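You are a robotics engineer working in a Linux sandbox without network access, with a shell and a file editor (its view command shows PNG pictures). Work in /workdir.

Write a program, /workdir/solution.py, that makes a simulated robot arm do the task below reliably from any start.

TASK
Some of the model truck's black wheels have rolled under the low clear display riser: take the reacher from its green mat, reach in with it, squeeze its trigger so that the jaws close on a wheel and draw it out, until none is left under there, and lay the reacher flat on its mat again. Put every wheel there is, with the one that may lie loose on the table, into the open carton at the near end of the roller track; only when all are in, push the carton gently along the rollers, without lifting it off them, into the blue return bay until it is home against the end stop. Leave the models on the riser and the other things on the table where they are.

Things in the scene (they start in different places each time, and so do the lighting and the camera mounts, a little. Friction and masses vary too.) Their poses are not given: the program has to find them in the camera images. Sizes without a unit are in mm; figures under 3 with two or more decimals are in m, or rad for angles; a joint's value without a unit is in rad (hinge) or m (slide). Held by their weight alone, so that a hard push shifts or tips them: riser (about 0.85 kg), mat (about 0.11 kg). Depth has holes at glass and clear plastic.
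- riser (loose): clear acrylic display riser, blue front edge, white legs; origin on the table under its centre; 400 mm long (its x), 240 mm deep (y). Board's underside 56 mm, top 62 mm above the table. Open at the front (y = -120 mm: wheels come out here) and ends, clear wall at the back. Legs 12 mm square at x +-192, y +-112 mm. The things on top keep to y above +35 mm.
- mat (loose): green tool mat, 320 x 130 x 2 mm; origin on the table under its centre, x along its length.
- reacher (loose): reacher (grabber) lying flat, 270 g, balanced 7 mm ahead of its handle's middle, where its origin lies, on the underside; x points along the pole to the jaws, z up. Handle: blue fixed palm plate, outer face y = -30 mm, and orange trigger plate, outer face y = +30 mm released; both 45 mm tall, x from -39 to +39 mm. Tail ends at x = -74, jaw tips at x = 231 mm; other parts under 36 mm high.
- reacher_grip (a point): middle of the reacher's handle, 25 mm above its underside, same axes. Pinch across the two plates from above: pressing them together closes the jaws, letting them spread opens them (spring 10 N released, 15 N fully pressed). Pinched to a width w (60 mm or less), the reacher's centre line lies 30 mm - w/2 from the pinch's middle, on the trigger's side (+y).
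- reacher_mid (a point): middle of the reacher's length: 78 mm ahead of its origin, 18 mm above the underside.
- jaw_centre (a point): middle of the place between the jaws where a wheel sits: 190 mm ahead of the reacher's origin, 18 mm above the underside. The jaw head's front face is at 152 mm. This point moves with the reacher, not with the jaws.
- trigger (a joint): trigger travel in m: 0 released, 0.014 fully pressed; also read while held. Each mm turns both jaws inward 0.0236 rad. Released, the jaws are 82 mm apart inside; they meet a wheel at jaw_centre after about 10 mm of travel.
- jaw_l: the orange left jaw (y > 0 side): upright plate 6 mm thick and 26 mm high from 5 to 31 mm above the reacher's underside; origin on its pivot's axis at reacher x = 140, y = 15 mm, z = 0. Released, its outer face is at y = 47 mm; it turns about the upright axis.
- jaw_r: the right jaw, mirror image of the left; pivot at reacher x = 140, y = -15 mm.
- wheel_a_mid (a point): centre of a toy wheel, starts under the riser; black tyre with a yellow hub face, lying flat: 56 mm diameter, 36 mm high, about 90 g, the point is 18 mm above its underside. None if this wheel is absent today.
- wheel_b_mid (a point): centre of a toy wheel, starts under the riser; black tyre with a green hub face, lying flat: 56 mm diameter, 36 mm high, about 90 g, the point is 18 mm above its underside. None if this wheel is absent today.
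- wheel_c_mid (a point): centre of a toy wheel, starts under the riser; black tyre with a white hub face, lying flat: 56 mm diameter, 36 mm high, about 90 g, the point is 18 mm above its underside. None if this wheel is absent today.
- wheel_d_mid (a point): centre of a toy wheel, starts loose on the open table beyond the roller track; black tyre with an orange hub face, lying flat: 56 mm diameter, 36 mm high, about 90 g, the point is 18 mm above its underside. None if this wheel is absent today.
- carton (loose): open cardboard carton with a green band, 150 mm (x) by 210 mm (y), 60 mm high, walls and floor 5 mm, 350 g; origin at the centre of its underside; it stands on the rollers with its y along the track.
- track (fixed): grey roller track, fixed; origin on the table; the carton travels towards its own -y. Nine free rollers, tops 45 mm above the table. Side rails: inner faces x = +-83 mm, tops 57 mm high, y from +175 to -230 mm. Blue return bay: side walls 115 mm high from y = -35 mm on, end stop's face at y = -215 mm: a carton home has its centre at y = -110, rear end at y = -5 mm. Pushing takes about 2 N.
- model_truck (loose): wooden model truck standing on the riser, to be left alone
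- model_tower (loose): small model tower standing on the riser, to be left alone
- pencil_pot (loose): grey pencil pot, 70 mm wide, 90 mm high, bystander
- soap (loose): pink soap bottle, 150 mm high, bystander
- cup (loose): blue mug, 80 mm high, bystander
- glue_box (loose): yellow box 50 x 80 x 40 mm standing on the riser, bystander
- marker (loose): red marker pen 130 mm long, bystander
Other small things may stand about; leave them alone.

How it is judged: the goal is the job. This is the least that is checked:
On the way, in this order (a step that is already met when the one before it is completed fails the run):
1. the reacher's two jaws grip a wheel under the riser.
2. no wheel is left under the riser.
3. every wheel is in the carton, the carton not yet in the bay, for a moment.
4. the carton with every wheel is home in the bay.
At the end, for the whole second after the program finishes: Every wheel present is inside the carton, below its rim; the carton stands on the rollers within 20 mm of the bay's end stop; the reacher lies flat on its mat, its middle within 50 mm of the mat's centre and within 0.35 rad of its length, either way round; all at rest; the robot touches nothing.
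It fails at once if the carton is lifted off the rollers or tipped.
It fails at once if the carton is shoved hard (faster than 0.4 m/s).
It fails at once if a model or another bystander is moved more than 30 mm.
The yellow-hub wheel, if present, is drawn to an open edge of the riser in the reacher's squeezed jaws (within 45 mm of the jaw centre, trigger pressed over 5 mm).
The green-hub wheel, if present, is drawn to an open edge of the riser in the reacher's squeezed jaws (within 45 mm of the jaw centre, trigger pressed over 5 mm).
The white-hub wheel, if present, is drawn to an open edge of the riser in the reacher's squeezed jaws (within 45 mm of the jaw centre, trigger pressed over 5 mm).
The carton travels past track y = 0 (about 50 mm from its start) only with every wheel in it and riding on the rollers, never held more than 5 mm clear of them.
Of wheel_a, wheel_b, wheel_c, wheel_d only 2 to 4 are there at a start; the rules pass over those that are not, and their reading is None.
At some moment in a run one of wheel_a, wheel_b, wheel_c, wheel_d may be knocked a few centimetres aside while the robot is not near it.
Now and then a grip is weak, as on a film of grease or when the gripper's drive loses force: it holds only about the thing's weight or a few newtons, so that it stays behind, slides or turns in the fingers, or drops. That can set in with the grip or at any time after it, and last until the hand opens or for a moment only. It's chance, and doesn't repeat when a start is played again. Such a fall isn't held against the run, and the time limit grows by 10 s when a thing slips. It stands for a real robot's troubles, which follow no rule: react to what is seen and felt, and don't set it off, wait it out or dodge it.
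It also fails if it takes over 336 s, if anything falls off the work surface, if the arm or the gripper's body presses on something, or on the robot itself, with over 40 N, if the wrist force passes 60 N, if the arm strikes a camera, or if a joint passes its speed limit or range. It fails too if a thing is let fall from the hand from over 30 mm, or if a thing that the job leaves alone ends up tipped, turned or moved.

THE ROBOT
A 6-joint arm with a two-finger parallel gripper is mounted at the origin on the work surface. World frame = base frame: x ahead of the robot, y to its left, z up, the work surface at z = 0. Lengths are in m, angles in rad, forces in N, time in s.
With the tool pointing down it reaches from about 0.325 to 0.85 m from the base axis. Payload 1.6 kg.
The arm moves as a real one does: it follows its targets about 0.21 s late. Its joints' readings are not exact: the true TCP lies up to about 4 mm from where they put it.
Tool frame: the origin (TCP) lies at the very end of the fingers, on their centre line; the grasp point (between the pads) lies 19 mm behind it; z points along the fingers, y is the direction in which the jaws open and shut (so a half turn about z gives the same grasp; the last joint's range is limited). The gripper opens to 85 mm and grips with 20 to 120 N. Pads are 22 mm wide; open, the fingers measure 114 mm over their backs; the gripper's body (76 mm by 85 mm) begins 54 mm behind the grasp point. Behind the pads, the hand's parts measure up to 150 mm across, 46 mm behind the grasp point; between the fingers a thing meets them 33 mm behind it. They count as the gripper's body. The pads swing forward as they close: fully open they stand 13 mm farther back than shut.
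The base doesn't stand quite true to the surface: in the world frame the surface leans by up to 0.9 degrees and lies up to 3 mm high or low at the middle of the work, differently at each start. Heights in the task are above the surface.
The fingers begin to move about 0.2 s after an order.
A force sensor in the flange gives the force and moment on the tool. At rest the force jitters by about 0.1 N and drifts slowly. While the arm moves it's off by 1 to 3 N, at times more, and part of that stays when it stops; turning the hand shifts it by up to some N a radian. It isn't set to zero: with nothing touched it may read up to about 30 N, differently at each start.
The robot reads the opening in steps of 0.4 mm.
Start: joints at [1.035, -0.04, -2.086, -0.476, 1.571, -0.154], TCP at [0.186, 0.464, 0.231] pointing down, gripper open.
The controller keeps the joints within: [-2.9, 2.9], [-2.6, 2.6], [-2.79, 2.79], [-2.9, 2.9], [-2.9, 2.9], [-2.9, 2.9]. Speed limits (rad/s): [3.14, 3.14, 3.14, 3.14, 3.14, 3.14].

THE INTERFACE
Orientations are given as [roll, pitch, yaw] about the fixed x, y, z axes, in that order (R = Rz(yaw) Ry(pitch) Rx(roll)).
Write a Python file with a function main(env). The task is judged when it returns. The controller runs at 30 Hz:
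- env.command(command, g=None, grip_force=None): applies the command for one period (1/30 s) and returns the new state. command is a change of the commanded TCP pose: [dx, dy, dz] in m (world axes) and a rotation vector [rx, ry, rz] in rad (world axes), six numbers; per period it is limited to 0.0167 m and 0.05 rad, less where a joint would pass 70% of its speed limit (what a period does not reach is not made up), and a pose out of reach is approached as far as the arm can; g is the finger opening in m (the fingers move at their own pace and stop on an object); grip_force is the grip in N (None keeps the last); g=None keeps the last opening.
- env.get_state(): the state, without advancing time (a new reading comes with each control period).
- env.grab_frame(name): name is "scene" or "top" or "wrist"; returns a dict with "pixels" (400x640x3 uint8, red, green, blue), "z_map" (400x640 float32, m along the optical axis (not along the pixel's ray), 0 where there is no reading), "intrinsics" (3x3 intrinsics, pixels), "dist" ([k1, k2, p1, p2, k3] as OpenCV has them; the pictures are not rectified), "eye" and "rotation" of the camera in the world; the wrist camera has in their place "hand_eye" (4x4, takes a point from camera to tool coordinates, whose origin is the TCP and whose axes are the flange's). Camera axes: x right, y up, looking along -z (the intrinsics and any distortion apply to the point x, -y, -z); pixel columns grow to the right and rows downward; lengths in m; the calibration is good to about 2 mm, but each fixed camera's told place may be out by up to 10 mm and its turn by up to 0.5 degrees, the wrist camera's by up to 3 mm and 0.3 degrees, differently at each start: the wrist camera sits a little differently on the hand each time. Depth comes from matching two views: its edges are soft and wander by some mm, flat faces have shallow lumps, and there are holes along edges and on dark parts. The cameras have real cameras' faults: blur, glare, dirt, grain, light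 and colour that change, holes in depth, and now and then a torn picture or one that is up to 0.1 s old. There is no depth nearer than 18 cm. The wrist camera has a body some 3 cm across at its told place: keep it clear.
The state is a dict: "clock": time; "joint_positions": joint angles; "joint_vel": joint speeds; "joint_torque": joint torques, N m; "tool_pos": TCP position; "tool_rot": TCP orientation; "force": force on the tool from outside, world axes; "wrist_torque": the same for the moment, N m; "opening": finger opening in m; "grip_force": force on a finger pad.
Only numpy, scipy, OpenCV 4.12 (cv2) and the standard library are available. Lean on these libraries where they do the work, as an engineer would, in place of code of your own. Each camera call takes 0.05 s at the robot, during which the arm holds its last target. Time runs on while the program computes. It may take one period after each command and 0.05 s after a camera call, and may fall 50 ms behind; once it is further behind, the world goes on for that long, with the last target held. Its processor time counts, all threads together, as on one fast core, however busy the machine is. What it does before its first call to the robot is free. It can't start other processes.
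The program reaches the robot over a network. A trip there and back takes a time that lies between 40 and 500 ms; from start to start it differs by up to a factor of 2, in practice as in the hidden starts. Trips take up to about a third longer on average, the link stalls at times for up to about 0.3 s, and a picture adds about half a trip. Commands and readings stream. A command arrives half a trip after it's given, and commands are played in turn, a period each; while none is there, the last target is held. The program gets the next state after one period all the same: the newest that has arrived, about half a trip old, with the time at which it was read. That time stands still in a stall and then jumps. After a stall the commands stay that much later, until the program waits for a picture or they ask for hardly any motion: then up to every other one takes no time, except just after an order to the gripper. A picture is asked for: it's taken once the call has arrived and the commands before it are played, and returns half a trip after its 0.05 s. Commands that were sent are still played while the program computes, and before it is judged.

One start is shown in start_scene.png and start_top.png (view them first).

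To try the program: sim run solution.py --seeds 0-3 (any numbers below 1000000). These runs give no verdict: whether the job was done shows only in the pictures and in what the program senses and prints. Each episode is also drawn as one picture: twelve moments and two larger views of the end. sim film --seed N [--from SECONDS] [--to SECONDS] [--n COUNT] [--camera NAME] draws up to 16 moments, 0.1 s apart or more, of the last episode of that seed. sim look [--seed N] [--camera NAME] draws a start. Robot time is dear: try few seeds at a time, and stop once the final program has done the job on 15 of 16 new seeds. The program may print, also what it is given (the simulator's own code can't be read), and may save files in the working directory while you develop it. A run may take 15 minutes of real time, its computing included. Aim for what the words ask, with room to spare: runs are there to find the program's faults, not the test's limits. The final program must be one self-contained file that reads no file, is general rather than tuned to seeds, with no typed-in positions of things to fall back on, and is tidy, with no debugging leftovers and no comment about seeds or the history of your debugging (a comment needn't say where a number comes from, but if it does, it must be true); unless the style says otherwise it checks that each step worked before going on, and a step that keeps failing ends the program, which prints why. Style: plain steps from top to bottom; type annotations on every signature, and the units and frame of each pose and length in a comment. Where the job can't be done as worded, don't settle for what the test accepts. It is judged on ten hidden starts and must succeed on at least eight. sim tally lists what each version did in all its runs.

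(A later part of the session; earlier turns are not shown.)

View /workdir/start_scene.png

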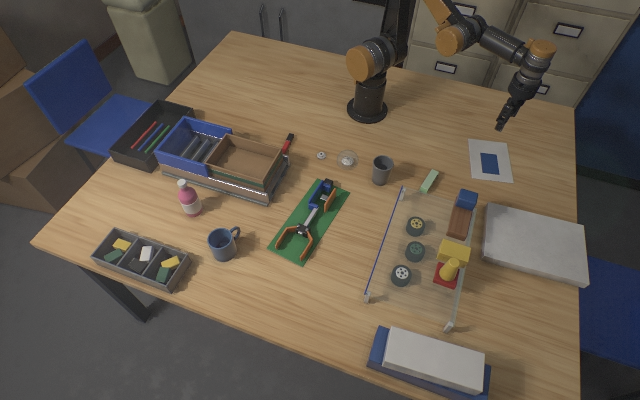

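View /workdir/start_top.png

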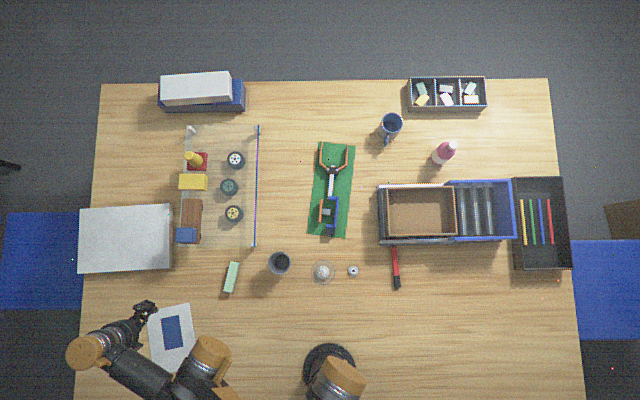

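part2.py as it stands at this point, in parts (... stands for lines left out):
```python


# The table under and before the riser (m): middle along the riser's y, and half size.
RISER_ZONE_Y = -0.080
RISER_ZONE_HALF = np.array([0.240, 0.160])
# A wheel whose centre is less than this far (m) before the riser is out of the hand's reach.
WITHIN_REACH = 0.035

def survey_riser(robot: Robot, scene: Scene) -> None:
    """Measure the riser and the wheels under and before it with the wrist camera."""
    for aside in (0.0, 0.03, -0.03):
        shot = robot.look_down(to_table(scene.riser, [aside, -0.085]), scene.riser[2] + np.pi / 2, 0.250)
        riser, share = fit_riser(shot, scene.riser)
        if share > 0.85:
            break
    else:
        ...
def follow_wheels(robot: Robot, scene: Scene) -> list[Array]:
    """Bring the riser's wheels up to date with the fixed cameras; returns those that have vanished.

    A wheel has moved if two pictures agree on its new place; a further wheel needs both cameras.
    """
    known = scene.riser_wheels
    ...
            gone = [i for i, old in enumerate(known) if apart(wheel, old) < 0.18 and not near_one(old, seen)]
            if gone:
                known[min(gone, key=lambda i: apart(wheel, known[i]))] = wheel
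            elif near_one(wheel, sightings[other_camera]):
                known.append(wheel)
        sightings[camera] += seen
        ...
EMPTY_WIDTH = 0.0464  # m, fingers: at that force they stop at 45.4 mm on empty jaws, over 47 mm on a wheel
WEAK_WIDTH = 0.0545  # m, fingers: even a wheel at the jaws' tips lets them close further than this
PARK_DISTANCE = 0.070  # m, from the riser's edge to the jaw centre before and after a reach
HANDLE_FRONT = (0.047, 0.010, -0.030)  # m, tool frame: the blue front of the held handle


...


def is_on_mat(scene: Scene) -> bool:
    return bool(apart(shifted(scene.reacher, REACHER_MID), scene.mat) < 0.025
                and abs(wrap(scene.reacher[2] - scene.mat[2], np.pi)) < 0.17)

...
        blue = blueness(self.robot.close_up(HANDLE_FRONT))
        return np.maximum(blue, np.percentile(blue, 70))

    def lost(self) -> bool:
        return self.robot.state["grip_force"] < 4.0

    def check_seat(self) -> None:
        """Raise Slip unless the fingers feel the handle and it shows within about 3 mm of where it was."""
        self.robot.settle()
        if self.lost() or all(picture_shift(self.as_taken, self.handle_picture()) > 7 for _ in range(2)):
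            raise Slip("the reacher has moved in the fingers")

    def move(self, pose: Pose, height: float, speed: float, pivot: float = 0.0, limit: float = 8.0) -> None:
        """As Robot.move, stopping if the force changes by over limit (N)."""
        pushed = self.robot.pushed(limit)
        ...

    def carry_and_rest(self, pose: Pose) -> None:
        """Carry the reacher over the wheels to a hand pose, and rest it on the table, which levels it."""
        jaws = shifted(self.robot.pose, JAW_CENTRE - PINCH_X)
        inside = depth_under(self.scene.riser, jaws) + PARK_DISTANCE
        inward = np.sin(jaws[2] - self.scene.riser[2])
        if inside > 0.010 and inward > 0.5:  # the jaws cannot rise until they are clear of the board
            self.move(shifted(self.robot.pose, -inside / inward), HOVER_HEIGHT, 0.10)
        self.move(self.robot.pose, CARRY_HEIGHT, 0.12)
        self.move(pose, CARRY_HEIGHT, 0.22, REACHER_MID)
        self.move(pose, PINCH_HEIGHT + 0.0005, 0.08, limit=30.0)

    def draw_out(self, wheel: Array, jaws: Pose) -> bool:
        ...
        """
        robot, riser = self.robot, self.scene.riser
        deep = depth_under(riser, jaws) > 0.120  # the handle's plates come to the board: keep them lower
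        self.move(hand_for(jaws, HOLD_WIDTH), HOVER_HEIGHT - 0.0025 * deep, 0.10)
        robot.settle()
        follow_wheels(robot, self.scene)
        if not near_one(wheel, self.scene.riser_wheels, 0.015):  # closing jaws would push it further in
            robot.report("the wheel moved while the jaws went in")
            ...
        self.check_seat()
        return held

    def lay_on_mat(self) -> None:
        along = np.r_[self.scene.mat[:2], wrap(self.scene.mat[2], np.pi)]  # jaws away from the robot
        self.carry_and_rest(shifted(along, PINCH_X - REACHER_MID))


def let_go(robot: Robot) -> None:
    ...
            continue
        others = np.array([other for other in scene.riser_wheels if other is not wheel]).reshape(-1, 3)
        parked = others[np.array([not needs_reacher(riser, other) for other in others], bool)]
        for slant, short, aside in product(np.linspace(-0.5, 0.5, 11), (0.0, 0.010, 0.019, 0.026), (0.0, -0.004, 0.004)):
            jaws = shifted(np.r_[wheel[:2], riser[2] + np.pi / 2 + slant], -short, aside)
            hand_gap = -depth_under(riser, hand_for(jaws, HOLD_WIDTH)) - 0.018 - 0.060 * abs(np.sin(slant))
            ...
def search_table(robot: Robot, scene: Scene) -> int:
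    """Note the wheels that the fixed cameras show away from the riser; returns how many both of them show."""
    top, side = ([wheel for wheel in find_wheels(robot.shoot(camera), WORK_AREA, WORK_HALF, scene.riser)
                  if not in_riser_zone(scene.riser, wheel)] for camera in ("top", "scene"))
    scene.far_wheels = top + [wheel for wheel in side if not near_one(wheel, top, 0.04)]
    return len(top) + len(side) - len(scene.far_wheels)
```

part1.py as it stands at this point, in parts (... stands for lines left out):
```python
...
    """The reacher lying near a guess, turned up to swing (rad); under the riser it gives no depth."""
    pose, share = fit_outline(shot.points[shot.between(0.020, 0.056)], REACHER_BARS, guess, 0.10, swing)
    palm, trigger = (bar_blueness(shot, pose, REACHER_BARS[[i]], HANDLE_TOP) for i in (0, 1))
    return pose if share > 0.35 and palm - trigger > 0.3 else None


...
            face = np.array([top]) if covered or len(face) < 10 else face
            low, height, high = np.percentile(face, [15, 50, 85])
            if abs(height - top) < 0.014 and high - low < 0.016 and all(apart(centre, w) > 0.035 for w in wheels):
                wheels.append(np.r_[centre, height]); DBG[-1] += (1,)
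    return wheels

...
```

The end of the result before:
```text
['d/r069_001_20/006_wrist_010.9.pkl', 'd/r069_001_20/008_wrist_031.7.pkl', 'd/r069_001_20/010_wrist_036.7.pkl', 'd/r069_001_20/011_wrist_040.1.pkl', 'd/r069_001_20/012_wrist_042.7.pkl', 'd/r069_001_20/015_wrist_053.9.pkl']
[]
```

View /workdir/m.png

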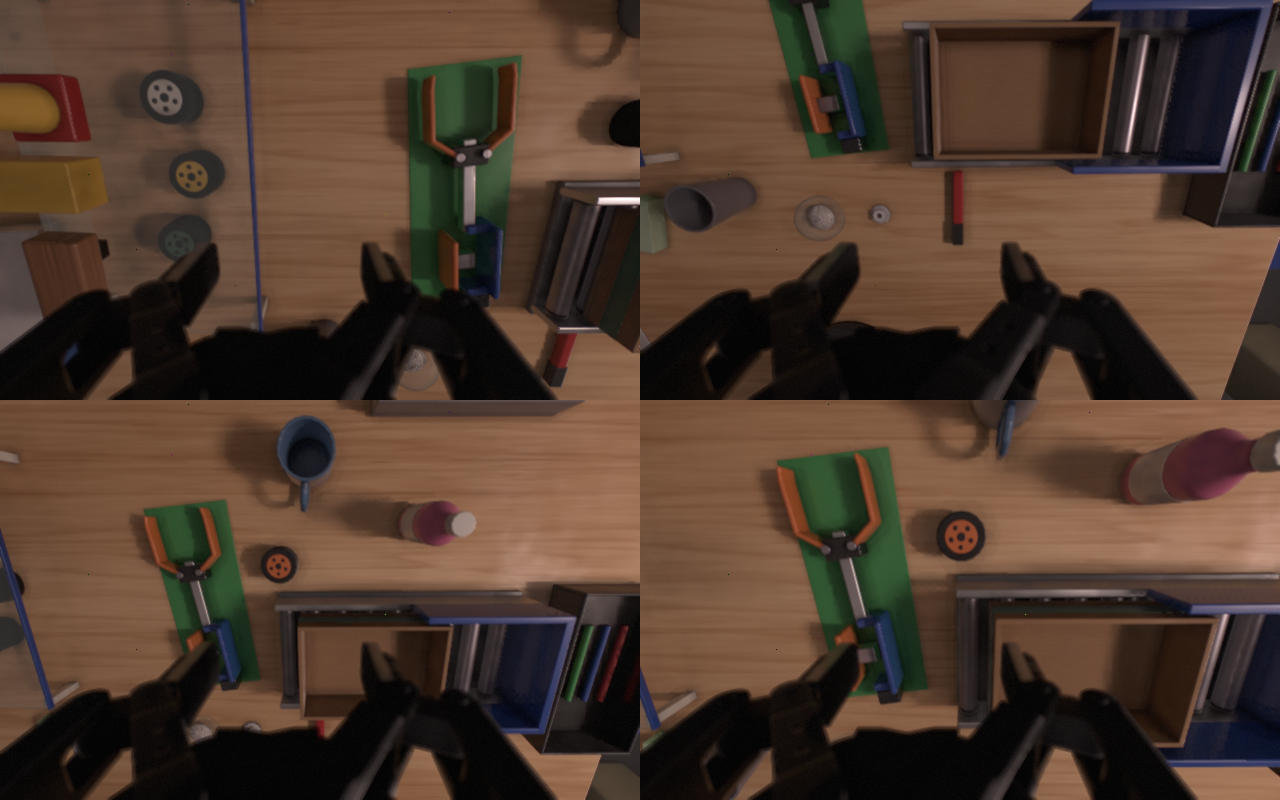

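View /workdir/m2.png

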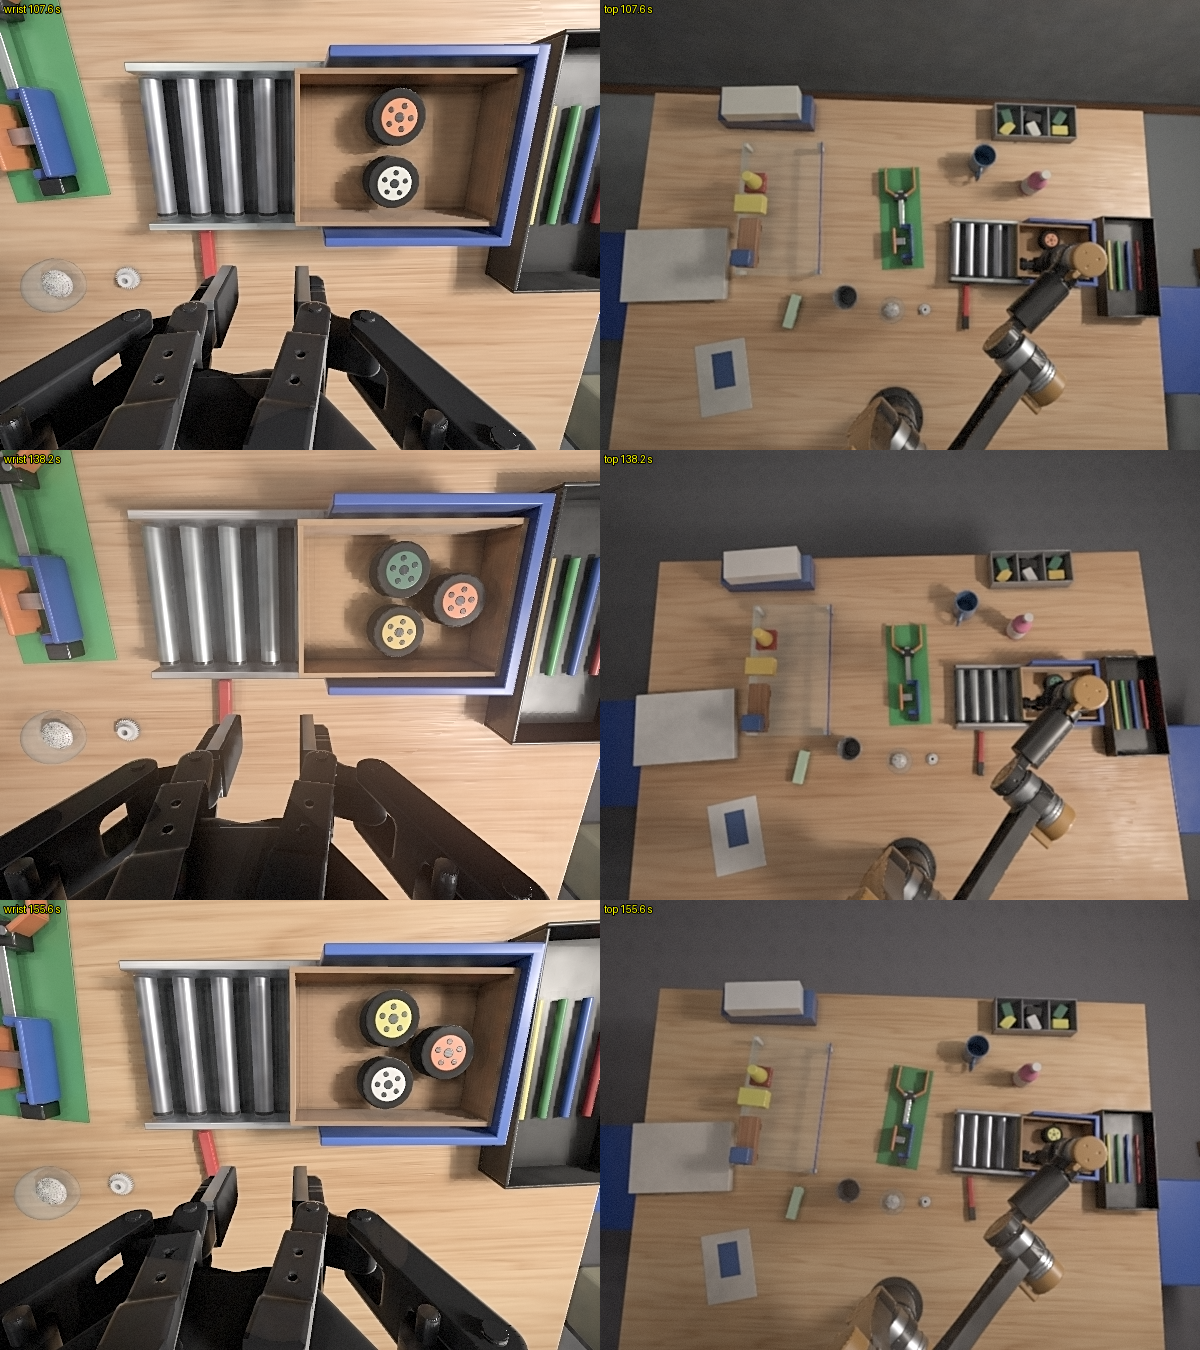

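```bash
cd /workdir; cat > inj.py <<'E'

_cmd=_Env.command
ST={'calls':0,'frame':None,'k':0,'on':False,'done':False}
def command(s,c,g=None,f=None):
    fr=sys._getframe(1)
    while fr and fr.f_code.co_name!=FN: fr=fr.f_back
    if fr is not None and not ST['done']:
        if fr is not ST['frame']: ST['frame']=fr; ST['calls']+=1; ST['k']=0
        if ST['calls']==NTH and np.linalg.norm(c[:3])>1e-4 and COND(fr): ST['k']+=1
        if ST['k']==K: ST['on']=ST['done']=True; g=0.066; print('INJECT',s.states[-1][0]['clock'])
    elif ST['on']:
        if g==OPEN: ST['on']=False
        else: g=None
    return _cmd(s,c,g,f)
_Env.command=command
def fill_carton(robot,scene): raise Failure('dev end')
E
mk(){ cat part1.py part2.py hook.py inj.py | sed 's/TLIM=330/TLIM=150/' > $1; echo "$2" >> $1; }
mk i1.py "FN='carry_and_rest';NTH=2;K=28;COND=lambda f:True"
mk i2.py "FN='draw_out';NTH=1;K=25;COND=lambda f:'parked' in f.f_locals"
mk i3.py "FN='carry_and_rest';NTH=3;K=42;COND=lambda f:True"
cat part1.py part2.py exp.py hook.py | sed 's/TLIM=330/TLIM=80/' > drop.py
sim run i1.py --seeds 9 > o1.txt 2>&1 & sim run i2.py --seeds 10 > o2.txt 2>&1 & sim run i3.py --seeds 4 > o3.txt 2>&1 & sim run drop.py --seeds 2 > o4.txt 2>&1; wait; cat o1.txt o2.txt o3.txt o4.txt
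```

```text
seed 9: ran (69.38 s, 6.98 s of it while the program computed)
  peaks (forces smoothed over 0.04 s; joint_speed as a share of its limit): {'wrist_N': 13.18, 'joint_speed': 0.45}
  printed:
    d/r075_050_23
    [  3.3 s] wheels under the riser: 2, before it: 0
    [ 27.9 s] wheel drawn out, handle at 47.3 mm
    INJECT 30.975
    [ 31.3 s] the fingers feel no handle: letting go to take the reacher afresh
    [ 35.6 s] wheels under the riser: 1, before it: 1
    [ 55.1 s] wheel drawn out, handle at 47.3 mm
    [ 65.2 s] wheels under the riser: 0, before it: 2
    [ 67.8 s] the reacher lies on its mat
    [ 67.8 s] stopped: dev end
    [(1.0, [0, 0]), (0.98, [0, 0]), (0.98, [-1, 0]), (1.0, [0, 0]), (1.0, [0, 0]), (1.0, [0, 0])]
seed 9 drawn, picture: /workdir/pics/film_27_9.png
1 run
seed 10: ran (83.93 s, 8.23 s of it while the program computed)
  peaks (forces smoothed over 0.04 s; joint_speed as a share of its limit): {'wrist_N': 10.38, 'joint_speed': 0.44}
  printed:
    d/r050_254_24
    [  3.4 s] wheels under the riser: 2, before it: 0
    INJECT 29.5417
    [ 29.9 s] the fingers feel no handle: letting go to take the reacher afresh
    [ 37.2 s] wheels under the riser: 2, before it: 0
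    [ 55.9 s] wheel drawn out, handle at 47.3 mm
    [ 69.1 s] wheel drawn out, handle at 47.3 mm
    [ 79.7 s] wheels under the riser: 0, before it: 2
    [ 82.3 s] the reacher lies on its mat
    [ 82.3 s] stopped: dev end
    [(1.0, [0, 0]), (0.99, [-1, 1]), (0.99, [-1, 1]), (1.0, [0, 0]), (0.98, [0, 0]), (0.99, [0, 0]), (0.99, [0, 0]), (0.99, [0, 0])]
seed 10 drawn, picture: /workdir/pics/film_29_10.png
1 run
seed 4: ran (66.01 s, 5.91 s of it while the program computed)
  peaks (forces smoothed over 0.04 s; joint_speed as a share of its limit): {'wrist_N': 18.28, 'joint_speed': 0.42}
  printed:
    d/r175_016_25
    [  3.2 s] wheels under the riser: 2, before it: 0
    [ 26.7 s] wheel drawn out, handle at 47.3 mm
    [ 38.8 s] wheel drawn out, handle at 47.3 mm
    INJECT 41.5083
    [ 41.8 s] the fingers feel no handle: letting go to take the reacher afresh
    [ 46.1 s] wheels under the riser: 0, before it: 2
    [ 61.9 s] wheels under the riser: 0, before it: 2
    [ 64.4 s] the reacher lies on its mat
    [ 64.4 s] stopped: dev end
    [(1.0, [0, 0]), (0.97, [-1, 1]), (0.97, [-2, 1]), (0.97, [-1, 0]), (0.97, [-1, 0]), (1.0, [0, 0])]
seed 4 drawn, picture: /workdir/pics/film_26_4.png
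1 run
seed 2: ran (61.83 s, 4.85 s of it while the program computed)
  peaks (forces smoothed over 0.04 s; joint_speed as a share of its limit): {'wrist_N': 3.27, 'joint_speed': 0.42}
  printed:
    d/r005_051_26
    [  3.4 s] wheels under the riser: 1, before it: 0
    [ 28.2 s] wheels in the carton: 0 of 1
    [ 36.6 s] laying flat a wheel that stands on its tread
    [ 57.3 s] wheel set down in the carton
    [ 60.3 s] wheels in the carton: 1 of 1
    [('area', 0.0), (0.91, [1, 1]), ('area', 1.11)]
seed 2 drawn, picture: /workdir/pics/film_28_2.png
1 run
```

```bash
cd /workdir; python3 - <<'E'
s=open('part2.py').read()
def rep(a,b):
    global s
    assert s.count(a)==1,(a,s.count(a)); s=s.replace(a,b)
rep("RISER_ZONE_Y = -0.080","RISER_ZONE_Y = -0.110"); rep("np.array([0.240, 0.160])","np.array([0.240, 0.190])")
rep("    for aside in (0.0, 0.03, -0.03):","    for aside, needed in ((0.0, 0.85), (0.03, 0.80), (-0.03, 0.65)):"); rep("if share > 0.85:","if share > needed:")
rep("a further wheel needs both cameras.","a further one under the riser,\n    where no depth bears it out, needs both cameras.")
rep("elif near_one(wheel, sightings[other_camera]):","elif near_one(wheel, sightings[other_camera]) or not needs_reacher(scene.riser, wheel):")
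rep("if not in_riser_zone(scene.riser, wheel)] for camera","if not needs_reacher(scene.riser, wheel) and not near_one(wheel, scene.riser_wheels, 0.04)]\n                 for camera")
rep('''        self.robot.settle()
        if self.lost() or all(picture_shift(self.as_taken, self.handle_picture()) > 7 for _ in range(2)):
            raise Slip("the reacher has moved in the fingers")
''','''        self.robot.settle()
        in_view = depth_under(self.scene.riser, self.jaws()) < 0.110  # else the riser's blue edge is in the way
        if self.lost() or (in_view and all(picture_shift(self.as_taken, self.handle_picture()) > 7 for _ in range(2))):
            raise Slip("the reacher has moved in the fingers")
''')
rep('''    def lost(self) -> bool:
''','''    def jaws(self) -> Pose:
        """Pose of the jaw centre."""
        return shifted(self.robot.pose, JAW_CENTRE - PINCH_X)

    def lost(self) -> bool:
''')
rep('''        jaws = shifted(self.robot.pose, JAW_CENTRE - PINCH_X)
        inside = depth_under(self.scene.riser, jaws) + PARK_DISTANCE
        inward = np.sin(jaws[2] - self.scene.riser[2])
''','''        inside = depth_under(self.scene.riser, self.jaws()) + PARK_DISTANCE
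        inward = np.sin(self.jaws()[2] - self.scene.riser[2])
''')
rep('''CARRY_HEIGHT, 0.12)
        self.move(pose, CARRY''','''CARRY_HEIGHT, 0.12)
        self.check_seat()
        self.move(pose, CARRY''')
rep('''0.0025 * deep, 0.10)
        robot.settle()
''','''0.0025 * deep, 0.10)
        self.check_seat()
''')
rep('''        self.carry_and_rest(shifted(along, PINCH_X - REACHER_MID))
''','''        wheels = np.array(self.scene.riser_wheels).reshape(-1, 3)
        jaws = max((shifted(along, JAW_CENTRE - REACHER_MID, aside) for aside in (0.0, -0.01, 0.01, -0.02, 0.02)),
                   key=lambda jaws: min(lane_clearance(jaws, wheels, WHEEL_RADIUS), 0.006))
        self.carry_and_rest(hand_for(jaws, HOLD_WIDTH))
''')
rep("    def lay_on_mat(self) -> None:\n","    def lay_on_mat(self) -> None:\n        \"\"\"Rest the reacher along the middle of its mat, or a little aside if a wheel is in the way.\"\"\"\n")
rep("scene.mat) < 0.025","scene.mat) < 0.030")
rep('''        for slant, short, aside in product(np.linspace(-0.5, 0.5, 11), (0.0, 0.010, 0.019, 0.026), (0.0, -0.004, 0.004)):''','''        for slant, short, aside in product(REACH_SLANTS, REACH_SHORTFALLS, REACH_OFFSETS):''')
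rep("HANDLE_FRONT = ","REACH_SLANTS = np.linspace(-0.8, 0.8, 17)  # rad, from square to the riser's edge\nREACH_SHORTFALLS = (0.0, 0.010, 0.019, 0.026)  # m, reacher frame: the wheel ahead of the jaw centre\nREACH_OFFSETS = (0.0, -0.004, 0.004)  # m, reacher frame: the jaw centre beside the wheel\nHANDLE_FRONT = ")
open('part2.py','w').write(s)
s=open('part1.py').read()
rep("share > 0.35 and palm","share > 0.25 and palm")
open('part1.py','w').write(s)
E
cat part1.py part2.py | sed 's/; DBG\[-1\] += (1,)//' | grep -v DBG > solution.py; cat -n solution.py | sed -n 1,520p
```

```bash
cd /workdir; cat -n solution.py | sed -n 521,940p
```

```bash
cd /workdir; cat -n solution.py | sed -n '941,$p'
```

```text
     1	"""Draw the wheels from under the riser with the reacher, box them, and push the carton home.
     2	
     3	Units are m, rad, N and s throughout. Frames:
     4	  table frame  world x and y, with z the height above the (slightly leaning) table;
     5	  a Pose       [x, y, yaw] of a thing's own frame (as the task defines it) in the table frame;
     6	  hand yaw     direction of the tool's x axis (the wrist camera's side) with the fingers down.
     7	"""
     8	from __future__ import annotations
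     9	
    10	from collections import deque
    11	from collections.abc import Callable, Sequence
    12	from dataclasses import dataclass, field
    13	from itertools import product
    14	from typing import Any
    15	
    16	import cv2
    17	import numpy as np
    18	from scipy import ndimage
    19	from scipy.optimize import least_squares
    20	from scipy.spatial import KDTree
    21	from scipy.spatial.transform import Rotation
    22	
    23	Array = np.ndarray
    24	Pose = np.ndarray
    25	State = dict[str, Any]
    26	
    27	RATE = 30  # control periods per s
    28	
    29	# Wheels (m).
    30	WHEEL_RADIUS = 0.028
    31	WHEEL_HEIGHT = 0.036
    32	HUB_RADIUS = 0.018
    33	
    34	# Riser (m, riser frame).
    35	RISER_HALF = np.array([0.200, 0.120])
    36	RISER_TOP = 0.062
    37	MODELS_FROM = 0.025  # the things on top stand beyond this y
    38	FRONT_LEGS = np.array([[-0.192, -0.112], [0.192, -0.112]])
    39	
    40	# Mat and reacher (m, reacher frame).
    41	MAT_SIZE = np.array([0.320, 0.130])
    42	MAT_TOP = 0.002
    43	REACHER_MID = 0.078
    44	JAW_CENTRE = 0.190
    45	JAW_TIP = 0.231
    46	JAW_OUTSIDE = 0.047
    47	REACHER_TAIL = -0.074
    48	HANDLE_WIDTH = 0.060
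    49	HANDLE_TOP = 0.045
    50	
    51	# Carton (m, carton frame; heights above the table) and track (m, track frame).
    52	CARTON_HALF = np.array([0.075, 0.105])
    53	CARTON_WALL = 0.005
    54	CARTON_FLOOR = 0.050
    55	CARTON_RIM = 0.105
    56	CARTON_START = 0.050
    57	CARTON_HOME = -0.110
    58	BAY_TOP = 0.115
    59	TRACK_MIDDLE = -0.0275
    60	TRACK_HALF = np.array([0.092, 0.205])
    61	
    62	# Outlines seen from above: rows of [x0, y0, x1, y1] (m, each thing's own frame) along the
    63	# middles of its plates, walls and bars.
    64	EDGE_BARS = np.array([[-0.200, -0.120, 0.200, -0.120]])
    65	REACHER_BARS = np.array([
    66	    [-0.054, -0.0265, 0.052, -0.0265], [-0.039, 0.0265, 0.039, 0.0265],  # palm and trigger plates
    67	    [0.000, -0.006, 0.000, 0.024], [0.049, -0.026, 0.049, 0.004],  # plunger, front of the handle
    68	    [0.049, 0.000, 0.150, 0.000], [0.139, -0.018, 0.139, 0.018],  # pole, head
    69	    [0.140, 0.015, 0.161, 0.044], [0.161, 0.044, 0.229, 0.044],  # left jaw
    70	    [0.140, -0.015, 0.161, -0.044], [0.161, -0.044, 0.229, -0.044]])  # right jaw
    71	CARTON_BARS = np.array([
    72	    [-0.0725, -0.1025, 0.0725, -0.1025], [-0.0725, 0.1025, 0.0725, 0.1025],
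    73	    [-0.0725, -0.1025, -0.0725, 0.1025], [0.0725, -0.1025, 0.0725, 0.1025]])
    74	BAY_BARS = np.array([
    75	    [-0.087, -0.219, -0.087, -0.035], [0.087, -0.219, 0.087, -0.035], [-0.087, -0.219, 0.087, -0.219]])
    76	
    77	
    78	class Failure(Exception):
    79	    """A step kept failing; the message says why."""
    80	
    81	
    82	# ---------------------------------------------------------------------------- plane geometry
    83	
    84	def wrap(angle: float, period: float = 2 * np.pi) -> float:
    85	    """The angle (rad) brought to within half a period of zero."""
    86	    return float((angle + period / 2) % period - period / 2)
    87	
    88	
    89	def turn(yaw: float) -> Array:
    90	    """2 x 2 rotation by yaw (rad)."""
    91	    return np.array([[np.cos(yaw), -np.sin(yaw)], [np.sin(yaw), np.cos(yaw)]])
    92	
    93	
    94	def to_table(pose: Pose, local: Array | Sequence[float]) -> Array:
    95	    """x, y (m) in the pose's frame to x, y in the table frame."""
    96	    return np.asarray(local)[..., :2] @ turn(pose[2]).T + pose[:2]
    97	
    98	
    99	def to_local(pose: Pose, points: Array) -> Array:
   100	    """x, y (m) in the table frame to x, y in the pose's frame."""
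   101	    return (points[..., :2] - pose[:2]) @ turn(pose[2])
   102	
   103	
   104	def shifted(pose: Pose, x: float, y: float = 0.0) -> Pose:
   105	    """The pose moved by x, y (m) along its own axes."""
   106	    return np.r_[to_table(pose, [x, y]), pose[2]]
   107	
   108	
   109	def apart(a: Array, b: Array) -> Array:
   110	    """Horizontal distance (m) between points of one frame."""
   111	    return np.linalg.norm(a[..., :2] - b[..., :2], axis=-1)
   112	
   113	
   114	def bar_distance(points: Array, bars: Array) -> Array:
   115	    """Distance (m) of each x, y point from the nearest bar, both in one frame."""
   116	    start, along = bars[:, :2], bars[:, 2:] - bars[:, :2]
   117	    offset = points[:, None] - start
   118	    share = np.clip((offset * along).sum(-1) / (along ** 2).sum(-1), 0, 1)
   119	    return np.linalg.norm(offset - share[..., None] * along, axis=-1).min(1)
   120	
   121	
   122	def thinned(points: Array, cell: float) -> Array:
   123	    """One of the points for each occupied square or cube of the given size (m)."""
   124	    index = np.floor(points / cell).astype(np.int64) + 4096
   125	    return points[np.unique(index @ 8192 ** np.arange(points.shape[1]), return_index=True)[1]]
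   126	
   127	
   128	def fit_outline(points: Array, bars: Array, guess: Pose, shift: float, swing: float,
   129	                cell: float = 0.003) -> tuple[Pose, float]:
   130	    """Lay an outline over points (m, table frame), up to shift (m) and swing (rad) from a guess.
   131	
   132	    Returns its pose and the share of the outline that has points on it; cell (m) is the
   133	    resolution of the search.
   134	    """
   135	    ends = bars.reshape(-1, 2)
   136	    radius = np.linalg.norm(ends, axis=1).max()
   137	    half = int(radius / cell) + 6
   138	    full = half + int(shift / cell)
   139	    points = thinned(points[apart(points, guess) < full * cell * 1.4, :2], cell / 2)
   140	    index = np.round((points - guess[:2]) / cell).astype(int) + full
   141	    index = index[((index >= 0) & (index <= 2 * full)).all(1)]
   142	    seen = np.zeros((2 * full + 1, 2 * full + 1), np.float32)
   143	    seen[index[:, 1], index[:, 0]] = 1
   144	
   145	    best, pose = -np.inf, guess
   146	    for yaw in guess[2] + np.linspace(-swing, swing, 2 * int(swing * radius / cell / 2) + 3):
   147	        drawn = np.zeros((2 * half + 1, 2 * half + 1), np.float32)
   148	        lines = np.round(ends @ turn(yaw).T / cell + half).astype(np.int32).reshape(-1, 2, 2)
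   149	        cv2.polylines(drawn, list(lines), False, 1.0)
   150	        kernel = cv2.GaussianBlur(drawn, (0, 0), 1.2) - 0.7 * cv2.GaussianBlur(drawn, (0, 0), 4.0)
   151	        _, score, _, at = cv2.minMaxLoc(cv2.matchTemplate(seen, kernel / drawn.sum(), cv2.TM_CCORR))
   152	        if score > best:
   153	            best, pose = score, np.r_[guess[:2] + (np.array(at) + half - full) * cell, yaw]
   154	
   155	    near = points[bar_distance(to_local(pose, points), bars) < 4 * cell]
   156	    if len(near) < 20:
   157	        return pose, 0.0
   158	    pose = least_squares(lambda p: bar_distance(to_local(p, near), bars), pose, loss="soft_l1",
   159	                         f_scale=cell, x_scale=[1, 1, 1 / radius], max_nfev=25).x
   160	    probes = to_table(pose, np.vstack([
   161	        np.linspace(bar[:2], bar[2:], int(apart(bar[:2], bar[2:]) / 0.005) + 1) for bar in bars]))
   162	    return pose, float((apart(probes[:, None], near).min(1) < 1.7 * cell).mean())
   163	
   164	
   165	def fit_plane(points: Array) -> tuple[Array, Array]:
   166	    """The table among world points (m): [a, b, c] of z = a x + b y + c, and the points on it."""
   167	    points = points[np.abs(points[:, 2]) < 0.030]
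   168	    if len(points) < 200:
   169	        raise Failure("a camera does not see the table")
   170	    rows = np.c_[points[:, :2], np.ones(len(points))]
   171	    plane = np.array([0.0, 0.0, np.median(points[:, 2])])
   172	    for band in (0.015, 0.008, 0.005, 0.004):
   173	        on = np.abs(points[:, 2] - rows @ plane) < band
   174	        plane = np.linalg.lstsq(rows[on], points[on, 2], rcond=None)[0]
   175	    return plane, points[on]
   176	
   177	
   178	# ---------------------------------------------------------------------------- pictures
   179	
   180	def camera_rays(frame: dict[str, Any]) -> Array:
   181	    """Each pixel's ray with unit depth, camera frame with x right, y down, z ahead."""
   182	    rows, columns = frame["z_map"].shape
   183	    pixels = np.stack(np.meshgrid(np.arange(columns), np.arange(rows)), -1).astype(np.float32)
   184	    flat = cv2.undistortPoints(pixels.reshape(-1, 1, 2), frame["intrinsics"], frame["dist"])
   185	    return np.dstack([flat.reshape(rows, columns, 2), np.ones((rows, columns), np.float32)])
   186	
   187	
   188	def blueness(colour: Array) -> Array:
   189	    """How much bluer than the table a colour is (the table's colour is 1, 1, 1)."""
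   190	    return np.log((colour[..., 2] + 0.05) / (np.maximum(colour[..., 0], colour[..., 1]) + 0.05))
   191	
   192	
   193	def greenness(colour: Array) -> Array:
   194	    """How much greener than the table a colour is (the table's colour is 1, 1, 1)."""
   195	    return np.log((colour[..., 1] + 0.03) / (np.sqrt(colour[..., 0] * colour[..., 2]) + 0.03))
   196	
   197	
   198	class Shot:
   199	    """A picture placed in the table frame, with its colours divided by the table's."""
   200	
   201	    def __init__(self, frame: dict[str, Any], rays: Array, axes: Array, eye: Array) -> None:
   202	        """axes and eye (m) are the camera's told turn and place in the world."""
   203	        self.intrinsics, self.distortion = frame["intrinsics"], frame["dist"]
   204	        self.axes, self.eye = axes @ np.diag([1.0, -1.0, -1.0]), eye
   205	        self.has_depth = frame["z_map"] > 0
   206	        world = (rays * frame["z_map"][..., None])[self.has_depth] @ self.axes.T + eye
   207	        self.plane, self.table_points = fit_plane(world[::23])  # world frame
   208	        self.points = np.c_[world[:, :2], world[:, 2] - self.table_z(world)]  # table frame
   209	        pixels = cv2.GaussianBlur(frame["pixels"].astype(np.float32), (0, 0), 0.7)
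   210	        wood = np.median(pixels[self.has_depth][np.abs(self.points[:, 2]) < 0.004][::11], axis=0)
   211	        self.colour = pixels / np.maximum(wood, 1.0)
   212	        self.point_colour = self.colour[self.has_depth]
   213	        self.heights = np.zeros(self.has_depth.shape, np.float32)  # m, per pixel; 0 without depth
   214	        self.heights[self.has_depth] = self.points[:, 2]
   215	        self.heights = cv2.medianBlur(self.heights, 3)
   216	        if "hand_eye" in frame:  # the fingers, too near for depth, fill the lower part of a wrist picture
   217	            self.heights[round(0.61 * len(self.heights)):] = eye[2]
   218	
   219	    def table_z(self, points: Array) -> Array:
   220	        """World z (m) of the table under the points."""
   221	        return points[..., :2] @ self.plane[:2] + self.plane[2]
   222	
   223	    def sample(self, xy: Array, height: float, image: Array | None = None) -> Array:
   224	        """The picture's values at a grid of table x, y and one height (m); NaN out of view."""
   225	        seen = (np.dstack([xy, self.table_z(xy) + height]) - self.eye) @ self.axes
   226	        x, y = seen[..., 0] / seen[..., 2], seen[..., 1] / seen[..., 2]
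   227	        k1, k2, p1, p2, k3 = self.distortion
   228	        r2 = np.minimum(x * x + y * y, 2.5)
   229	        radial = 1 + r2 * (k1 + r2 * (k2 + r2 * k3))
   230	        u = self.intrinsics[0, 0] * (x * radial + 2 * p1 * x * y + p2 * (r2 + 2 * x * x))
   231	        v = self.intrinsics[1, 1] * (y * radial + 2 * p2 * x * y + p1 * (r2 + 2 * y * y))
   232	        return cv2.remap(self.colour if image is None else image,
   233	                         (u + self.intrinsics[0, 2]).astype(np.float32),
   234	                         (v + self.intrinsics[1, 2]).astype(np.float32),
   235	                         cv2.INTER_LINEAR, borderValue=(np.nan,) * 3)
   236	
   237	    def between(self, low: float, high: float) -> Array:
   238	        """Which depth points lie between two heights (m)."""
   239	        return (self.points[:, 2] > low) & (self.points[:, 2] < high)
   240	
   241	
   242	def grid(pose: Pose, half: Array | Sequence[float], cell: float) -> Array:
   243	    """Table x, y (m) of a grid over +-half (m) of the pose's frame; its columns run along x."""
   244	    x, y = (np.arange(-round(h / cell), round(h / cell) + 1) * cell for h in half)
   245	    return to_table(pose, np.stack(np.meshgrid(x, y), -1))
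   246	
   247	
   248	# ---------------------------------------------------------------------------- finding things
   249	
   250	# The part of the table that the arm can reach ahead of it (m, table frame).
   251	WORK_AREA = np.array([0.55, 0.0, 0.0])
   252	WORK_HALF = (0.33, 0.66)
   253	
   254	
   255	def find_rectangle(mask: Array, xy: Array, size: Array) -> Pose | None:
   256	    """Pose, with x along its length, of a blob in a grid's mask with about that size (m)."""
   257	    contours, _ = cv2.findContours(mask, cv2.RETR_EXTERNAL, cv2.CHAIN_APPROX_SIMPLE)
   258	    for contour in sorted(contours, key=cv2.contourArea, reverse=True)[:4]:
   259	        centre, sides, degrees = cv2.minAreaRect(xy[contour[:, 0, 1], contour[:, 0, 0]].astype(np.float32))
   260	        if np.abs(np.array([max(sides), min(sides)]) / size - 1).max() < 0.2:
   261	            return np.r_[centre, wrap(np.radians(degrees) + (sides[0] < sides[1]) * np.pi / 2, np.pi)]
   262	    return None
   263	
   264	
   265	def find_mat(shot: Shot, area: Pose, half: Sequence[float]) -> Pose | None:
   266	    """The green mat, within +-half (m) of the area's frame."""
   267	    xy = grid(area, half, 0.003)
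   268	    green = cv2.blur(np.nan_to_num(greenness(shot.sample(xy, MAT_TOP))), (3, 3))
   269	    mask = (green > max(0.1, 0.5 * np.percentile(green, 98.5))).astype(np.uint8)
   270	    mask = cv2.morphologyEx(mask, cv2.MORPH_OPEN, np.ones((3, 3), np.uint8))
   271	    return find_rectangle(cv2.morphologyEx(mask, cv2.MORPH_CLOSE, np.ones((17, 17), np.uint8)), xy, MAT_SIZE)
   272	
   273	
   274	def fit_riser(shot: Shot, guess: Pose) -> tuple[Pose, float]:
   275	    """The riser's pose from its blue front edge, and the share of the edge that was seen."""
   276	    xy = grid(shifted(guess, 0, -RISER_HALF[1]), (0.25, 0.05), 0.0015)
   277	    blue = cv2.blur(np.nan_to_num(blueness(shot.sample(xy, RISER_TOP - 0.003))), (7, 1))
   278	    ridge = cv2.morphologyEx(blue, cv2.MORPH_TOPHAT, np.ones((13, 1), np.uint8))
   279	    return fit_outline(xy[ridge > max(0.12, 0.5 * np.median(ridge.max(0)))], EDGE_BARS, guess, 0.04, 0.12)
   280	
   281	
   282	def find_riser(shot: Shot) -> Pose | None:
   283	    """The riser in a fixed camera's picture: the hole it makes in depth, with one blue edge."""
   284	    xy = grid(WORK_AREA, WORK_HALF, 0.004)
   285	    hole = (shot.sample(xy, RISER_TOP, shot.has_depth.astype(np.float32)) < 0.5).astype(np.uint8)
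   286	    board = find_rectangle(cv2.morphologyEx(hole, cv2.MORPH_OPEN, np.ones((5, 5), np.uint8)), xy, 2 * RISER_HALF)
   287	    if board is None:
   288	        return None
   289	    pose, share = max((fit_riser(shot, board + [0, 0, yaw]) for yaw in (0, np.pi)), key=lambda fit: fit[1])
   290	    return pose if share > 0.6 else None
   291	
   292	
   293	def bar_blueness(shot: Shot, pose: Pose, bars: Array, height: float) -> float:
   294	    """Typical blueness along an outline's bars at a height (m)."""
   295	    xy = to_table(pose, np.linspace(bars[:, :2], bars[:, 2:], 20))
   296	    return float(np.median(np.nan_to_num(blueness(shot.sample(xy, height)))))
   297	
   298	
   299	def find_track(shot: Shot) -> Pose | None:
   300	    """The track in a fixed camera's picture: the walls of the blue bay and of the carton behind it."""
   301	    carton = CARTON_BARS + [0, CARTON_START, 0, CARTON_START]
   302	    both = np.vstack([BAY_BARS, carton])
   303	    walls = shot.points[shot.between(0.075, 0.135)]
   304	    pose, _ = fit_outline(walls, both, WORK_AREA, 0.55, np.pi, 0.008)
   305	    other_way = shifted(pose, 0, both[:, 1].min() + both[:, 1].max()) + [0, 0, np.pi]
   306	    for guess in (pose, other_way):
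   307	        pose, share = fit_outline(walls, both, guess, 0.03, 0.1, 0.008)
   308	        contrast = bar_blueness(shot, pose, BAY_BARS, BAY_TOP - 0.01) - bar_blueness(shot, pose, carton, CARTON_RIM)
   309	        if share > 0.6 and contrast > 0.15:
   310	            return np.r_[pose[:2], wrap(pose[2])]
   311	    return None
   312	
   313	
   314	def fit_track_and_carton(shot: Shot, guess: Pose) -> tuple[Pose, Pose] | None:
   315	    """Poses of the track (from its blue bay) and of the carton, from the upper parts of their walls."""
   316	    high = shot.between(0.090, 0.125) & (np.abs(to_local(guess, shot.points)) < [0.125, 0.260]).all(1)
   317	    if high.sum() < 200:
   318	        return None
   319	    walls, blue = shot.points[high], blueness(shot.point_colour[high])
   320	    is_bay = blue > np.percentile(blue, [10, 90]).mean()
   321	    track, bay_share = fit_outline(walls[is_bay], BAY_BARS, guess, 0.04, 0.15)
   322	    carton, carton_share = fit_outline(walls[~is_bay], CARTON_BARS, track, 0.14, 0.08)
   323	    return (track, carton) if min(bay_share, carton_share) > 0.55 else None
   324	
   325	
   326	def find_reacher(shot: Shot, guess: Pose, swing: float) -> Pose | None:
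   327	    """The reacher lying near a guess, turned up to swing (rad); under the riser it gives no depth."""
   328	    pose, share = fit_outline(shot.points[shot.between(0.020, 0.056)], REACHER_BARS, guess, 0.10, swing)
   329	    palm, trigger = (bar_blueness(shot, pose, REACHER_BARS[[i]], HANDLE_TOP) for i in (0, 1))
   330	    return pose if share > 0.25 and palm - trigger > 0.3 else None
   331	
   332	
   333	def edge_score(image: Array, distance: Array, radius: float, width: float) -> Array:
   334	    """For each placing of a patch on the image, the mean rise of the image across a contour.
   335	
   336	    The contour is where the patch of distances equals radius (m), give or take width (m).
   337	    NaN in the image counts as no edge.
   338	    """
   339	    weight = np.maximum(1 - np.abs(distance - radius) / width, 0)
   340	    normal = np.array(np.gradient(distance))
   341	    cell = np.median(np.hypot(*normal))
   342	    kernels = normal * weight * width / (weight.sum() * cell ** 2)
   343	    return sum(cv2.matchTemplate(np.nan_to_num(slope), kernel.astype(np.float32), cv2.TM_CCORR)
   344	               for slope, kernel in zip(np.gradient(image), kernels))
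   345	
   346	
   347	def woodiness(colour: Array) -> Array:
   348	    """High on wood and cardboard, even in shade; low on a black tyre, even behind acrylic."""
   349	    return 2 * np.log(colour[..., 0] + 0.1) - np.log(colour[..., 2] + 0.1)
   350	
   351	
   352	def lightness(colour: Array) -> Array:
   353	    """Higher on a hub of any colour than on its tyre."""
   354	    return np.log(colour[..., :2].max(-1) + 0.1)
   355	
   356	
   357	def open_view(shot: Shot, xy: Array, top: float, riser: Pose) -> Array:
   358	    """Colours at a grid of table x, y and height top (m); NaN where the arm or the models may hide them."""
   359	    colour, heights = shot.sample(xy, top), shot.sample(xy, top, shot.heights)
   360	    x, y = np.moveaxis(to_local(riser, xy), -1, 0)
   361	    models = (heights > RISER_TOP - 0.015) & (y > MODELS_FROM) & (np.abs(x) < RISER_HALF[0])
   362	    size = 2 * round(0.005 / float(apart(xy[0, 0], xy[0, 1]))) + 1
   363	    colour[cv2.dilate((models | (heights > 0.180)).astype(np.uint8), np.ones((size, size), np.uint8)) > 0] = np.nan
   364	    return colour
   365	
   366	
   367	def fit_wheel(shot: Shot, guess: Array, top: float, riser: Pose) -> Array | None:
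   368	    """Table x, y (m) of a wheel near a guess with its upper face at height top (m), or None."""
   369	    cell, width = 0.001, 0.005
   370	    xy = grid(np.r_[guess, 0.0], (0.086, 0.086), cell)
   371	    colour = open_view(shot, xy, top, riser)
   372	    wood, light = woodiness(colour), lightness(colour)
   373	    # On the plane of its upper face, the tyre's side shows as a smear towards the camera.
   374	    smear = (shot.eye[:2] - guess) * (WHEEL_HEIGHT - 0.004) / (shot.eye[2] - top + WHEEL_HEIGHT)
   375	    around = grid(np.zeros(3), (0.066, 0.066), cell)
   376	    radius = np.linalg.norm(around, axis=-1)
   377	    outline = bar_distance(around.reshape(-1, 2), np.r_[0, 0, smear + 1e-6][None]).reshape(radius.shape)
   378	    score = edge_score(wood, outline, WHEEL_RADIUS, width) - 2 * edge_score(light, radius, HUB_RADIUS, width)
   379	    column, row = cv2.minMaxLoc(score)[3]
   380	    patch = np.s_[row:row + len(radius), column:column + len(radius)]
   381	    sector = (np.arctan2(around[..., 1], around[..., 0]) % (2 * np.pi) * 16 / (2 * np.pi)).astype(int) % 16
   382	    needed = 4 if to_local(riser, guess)[1] > 0 and abs(to_local(riser, guess)[0]) < RISER_HALF[0] - 0.03 else 11
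   383	
   384	    def rise(image: Array, distance: Array, edge: float) -> float:
   385	        """The rise across an edge (m) that three quarters of its sectors in view reach; NaN if too few."""
   386	        inner, outer = (np.bincount(sector[ring], image[patch][ring], 16) / np.bincount(sector[ring], minlength=16)
   387	                        for ring in (np.abs(distance - edge - side) <= width / 2 for side in (-width / 2, width / 2)))
   388	        rises = (outer - inner)[np.isfinite(outer - inner)]
   389	        return float(np.percentile(rises, 25)) if len(rises) >= needed else np.nan
   390	
   391	    # The tyre's outline must show, and the hub's too unless it is hidden.
   392	    rim, hub = rise(wood, outline, WHEEL_RADIUS), rise(-light, radius, HUB_RADIUS)
   393	    centre = xy[patch][len(radius) // 2, len(radius) // 2]
   394	    shows = rim > 0.15 if np.isnan(hub) else (rim > 0.09 and hub > 0.04) or (rim > 0.06 and hub > 0.2)
   395	    return centre if shows else None
   396	
   397	
   398	def find_wheels(shot: Shot, area: Pose, half: Array | Sequence[float], riser: Pose,
   399	                tops: Sequence[float] = (WHEEL_HEIGHT,)) -> list[Array]:
   400	    """Wheels within +-half (m) of the area's frame whose upper faces are near one of the tops.
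   401	
   402	    Each is [x, y, height of its upper face] (m, table frame). Depth must bear the height out,
   403	    except under the riser, where there is none.
   404	    """
   405	    xy = grid(area, np.add(half, 0.060), 0.003)
   406	    radius = np.linalg.norm(grid(np.zeros(3), (0.042, 0.042), 0.003), axis=-1)
   407	    margin = len(radius) // 2
   408	    nearby = shot.points[(np.abs(to_local(area, shot.points)) < np.add(half, 0.04)).all(1)]
   409	    wheels: list[Array] = []
   410	    for top in tops:
   411	        colour = open_view(shot, xy, top, riser)
   412	        score = (edge_score(woodiness(colour), radius, WHEEL_RADIUS, 0.009)
   413	                 - edge_score(lightness(colour), radius, HUB_RADIUS, 0.006))
   414	        peaks = (score == ndimage.maximum_filter(score, 11)) & (score > 0.07)
   415	        level = nearby[np.abs(nearby[:, 2] - top) < 0.014]
   416	        for guess in xy[margin:-margin, margin:-margin][peaks][np.argsort(-score[peaks])]:
   417	            covered = bool((np.abs(to_local(riser, guess)) < RISER_HALF + 0.02).all()) and top == WHEEL_HEIGHT
   418	            if not covered and (apart(level, guess) < 0.025).sum() < 20:
   419	                continue
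   420	            centre = fit_wheel(shot, guess, top, riser)
   421	            if centre is None or (np.abs(to_local(area, centre)) > half).any():
   422	                continue
   423	            face = nearby[apart(nearby, centre) < HUB_RADIUS, 2]
   424	            face = np.array([top]) if covered or len(face) < 10 else face
   425	            low, height, high = np.percentile(face, [15, 50, 85])
   426	            if abs(height - top) < 0.014 and high - low < 0.016 and all(apart(centre, w) > 0.035 for w in wheels):
   427	                wheels.append(np.r_[centre, height])
   428	    return wheels
   429	
   430	
   431	@dataclass
   432	class Lump:
   433	    """A black thing of a wheel's size: a wheel that fell, and lies hub down, leans or stands on its tread."""
   434	    wheel: Array  # x, y and height of its upper side (m, table frame)
   435	    axle: float | None  # if it stands, the direction of its axle (rad, table frame)
   436	
   437	
   438	def on_track(track: Pose, points: Array, margin: float) -> Array:
   439	    """Which points (table frame) lie over the track or within a margin (m) of it."""
   440	    return (np.abs(to_local(shifted(track, 0, TRACK_MIDDLE), points)) < TRACK_HALF + margin).all(-1)
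   441	
   442	
   443	def find_lumps(shot: Shot, area: Pose, half: Array | Sequence[float], track: Pose) -> list[Lump]:
   444	    """Black lumps within +-half (m) of the area's frame, from depth. Only on the track may they lie high."""
   445	    cell = 0.003
   446	    reach = np.add(half, 0.06)
   447	    dark = shot.between(0.018, 0.140) & (shot.point_colour[:, :2].max(1) < 0.55)
   448	    points = shot.points[dark & (np.abs(to_local(area, shot.points)) < reach).all(1)]
   449	    points = points[~on_track(track, points, 0.0) | (points[:, 2] > CARTON_FLOOR + 0.012)]
   450	    column, row = ((to_local(area, points) + reach) / cell).astype(int).T
   451	    mask = np.zeros(np.ceil(2 * reach[::-1] / cell).astype(int) + 1, np.uint8)
   452	    mask[row, column] = 1
   453	    mask = ndimage.binary_fill_holes(cv2.morphologyEx(mask, cv2.MORPH_CLOSE, np.ones((3, 3), np.uint8)))
   454	    thick = cv2.morphologyEx(mask.astype(np.uint8), cv2.MORPH_OPEN, cv2.getStructuringElement(cv2.MORPH_ELLIPSE, (9, 9)))
   455	    count, labels = cv2.connectedComponents(thick)
   456	    lumps = []
   457	    for label in range(1, count):
   458	        own = points[labels[row, column] == label]
   459	        if len(own) < 30:
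   460	            continue
   461	        centre, sides, degrees = cv2.minAreaRect(own[:, :2].astype(np.float32))
   462	        middle, top = np.percentile(own[:, 2], [60, 95])
   463	        high = on_track(track, np.array(centre), 0.02)
   464	        if not 0.047 < max(sides) < 0.070 or (top > 0.072 and not high):
   465	            continue
   466	        if min(sides) > 0.045:
   467	            lumps.append(Lump(np.r_[centre, middle], None))
   468	        elif min(sides) > 0.029 and top > 0.050:
   469	            lumps.append(Lump(np.r_[centre, top], np.radians(degrees) + (sides[0] > sides[1]) * np.pi / 2))
   470	    return lumps
   471	
   472	
   473	# ---------------------------------------------------------------------------- the robot
   474	
   475	OPEN = 0.085  # m, full finger opening
   476	ACCELERATION = 1.0  # m/s^2, the most that a move asks for
   477	REACH = (0.335, 0.840)  # m from the base axis, with the fingers down
   478	TRAVEL_HEIGHT = 0.170  # m, TCP above the table: clear of everything on it
   479	
   480	
   481	class Robot:
   482	    """The arm, the hand and the cameras, worked in the table frame with the fingers down."""
   483	
   484	    def __init__(self, env: Any) -> None:
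   485	        self.env = env
   486	        self.state: State = env.get_state()
   487	        self.forces = deque([self.state["force"]], maxlen=6)  # N, world axes
   488	        self.plane = np.zeros(3)  # the table in the world frame, as for fit_plane
   489	        self.table_points: list[Array] = []  # m, world frame, from the wrist camera
   490	        self.rays: dict[str, Array] = {}
   491	        self.camera_shift = {"top": np.zeros(3), "scene": np.zeros(3)}  # m, added to the told places
   492	        self.pitch = 0.0  # rad, commanded, as for move
   493	        self.trip = 0.5  # s, network round trip
   494	        self.take_pose_as_target()
   495	
   496	    def take_pose_as_target(self) -> None:
   497	        """Set the running sum of the commands (world frame) to the pose that the arm reads."""
   498	        self.position = np.array(self.state["tool_pos"])
   499	        self.rotation = Rotation.from_euler("xyz", self.state["tool_rot"])
   500	
   501	    @property
   502	    def pose(self) -> Pose:
   503	        """Commanded x, y and hand yaw."""
   504	        return np.r_[self.position[:2], self.rotation.as_euler("xyz")[2]]
   505	
   506	    @property
   507	    def height(self) -> float:
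   508	        """Commanded height of the TCP above the table (m)."""
   509	        return float(self.position[2] - self.plane @ np.r_[self.position[:2], 1])
   510	
   511	    @property
   512	    def force(self) -> Array:
   513	        """Force on the tool (N, world axes, not zeroed), averaged over 0.2 s."""
   514	        return np.mean(self.forces, axis=0)
   515	
   516	    def report(self, text: str) -> None:
   517	        print(f"[{self.state['clock']:5.1f} s] {text}")
   518	
   519	    def step(self, change: Array | None = None, opening: float | None = None, grip: float | None = None) -> None:
   520	        self.state = self.env.command(np.zeros(6) if change is None else change, opening, grip)
```

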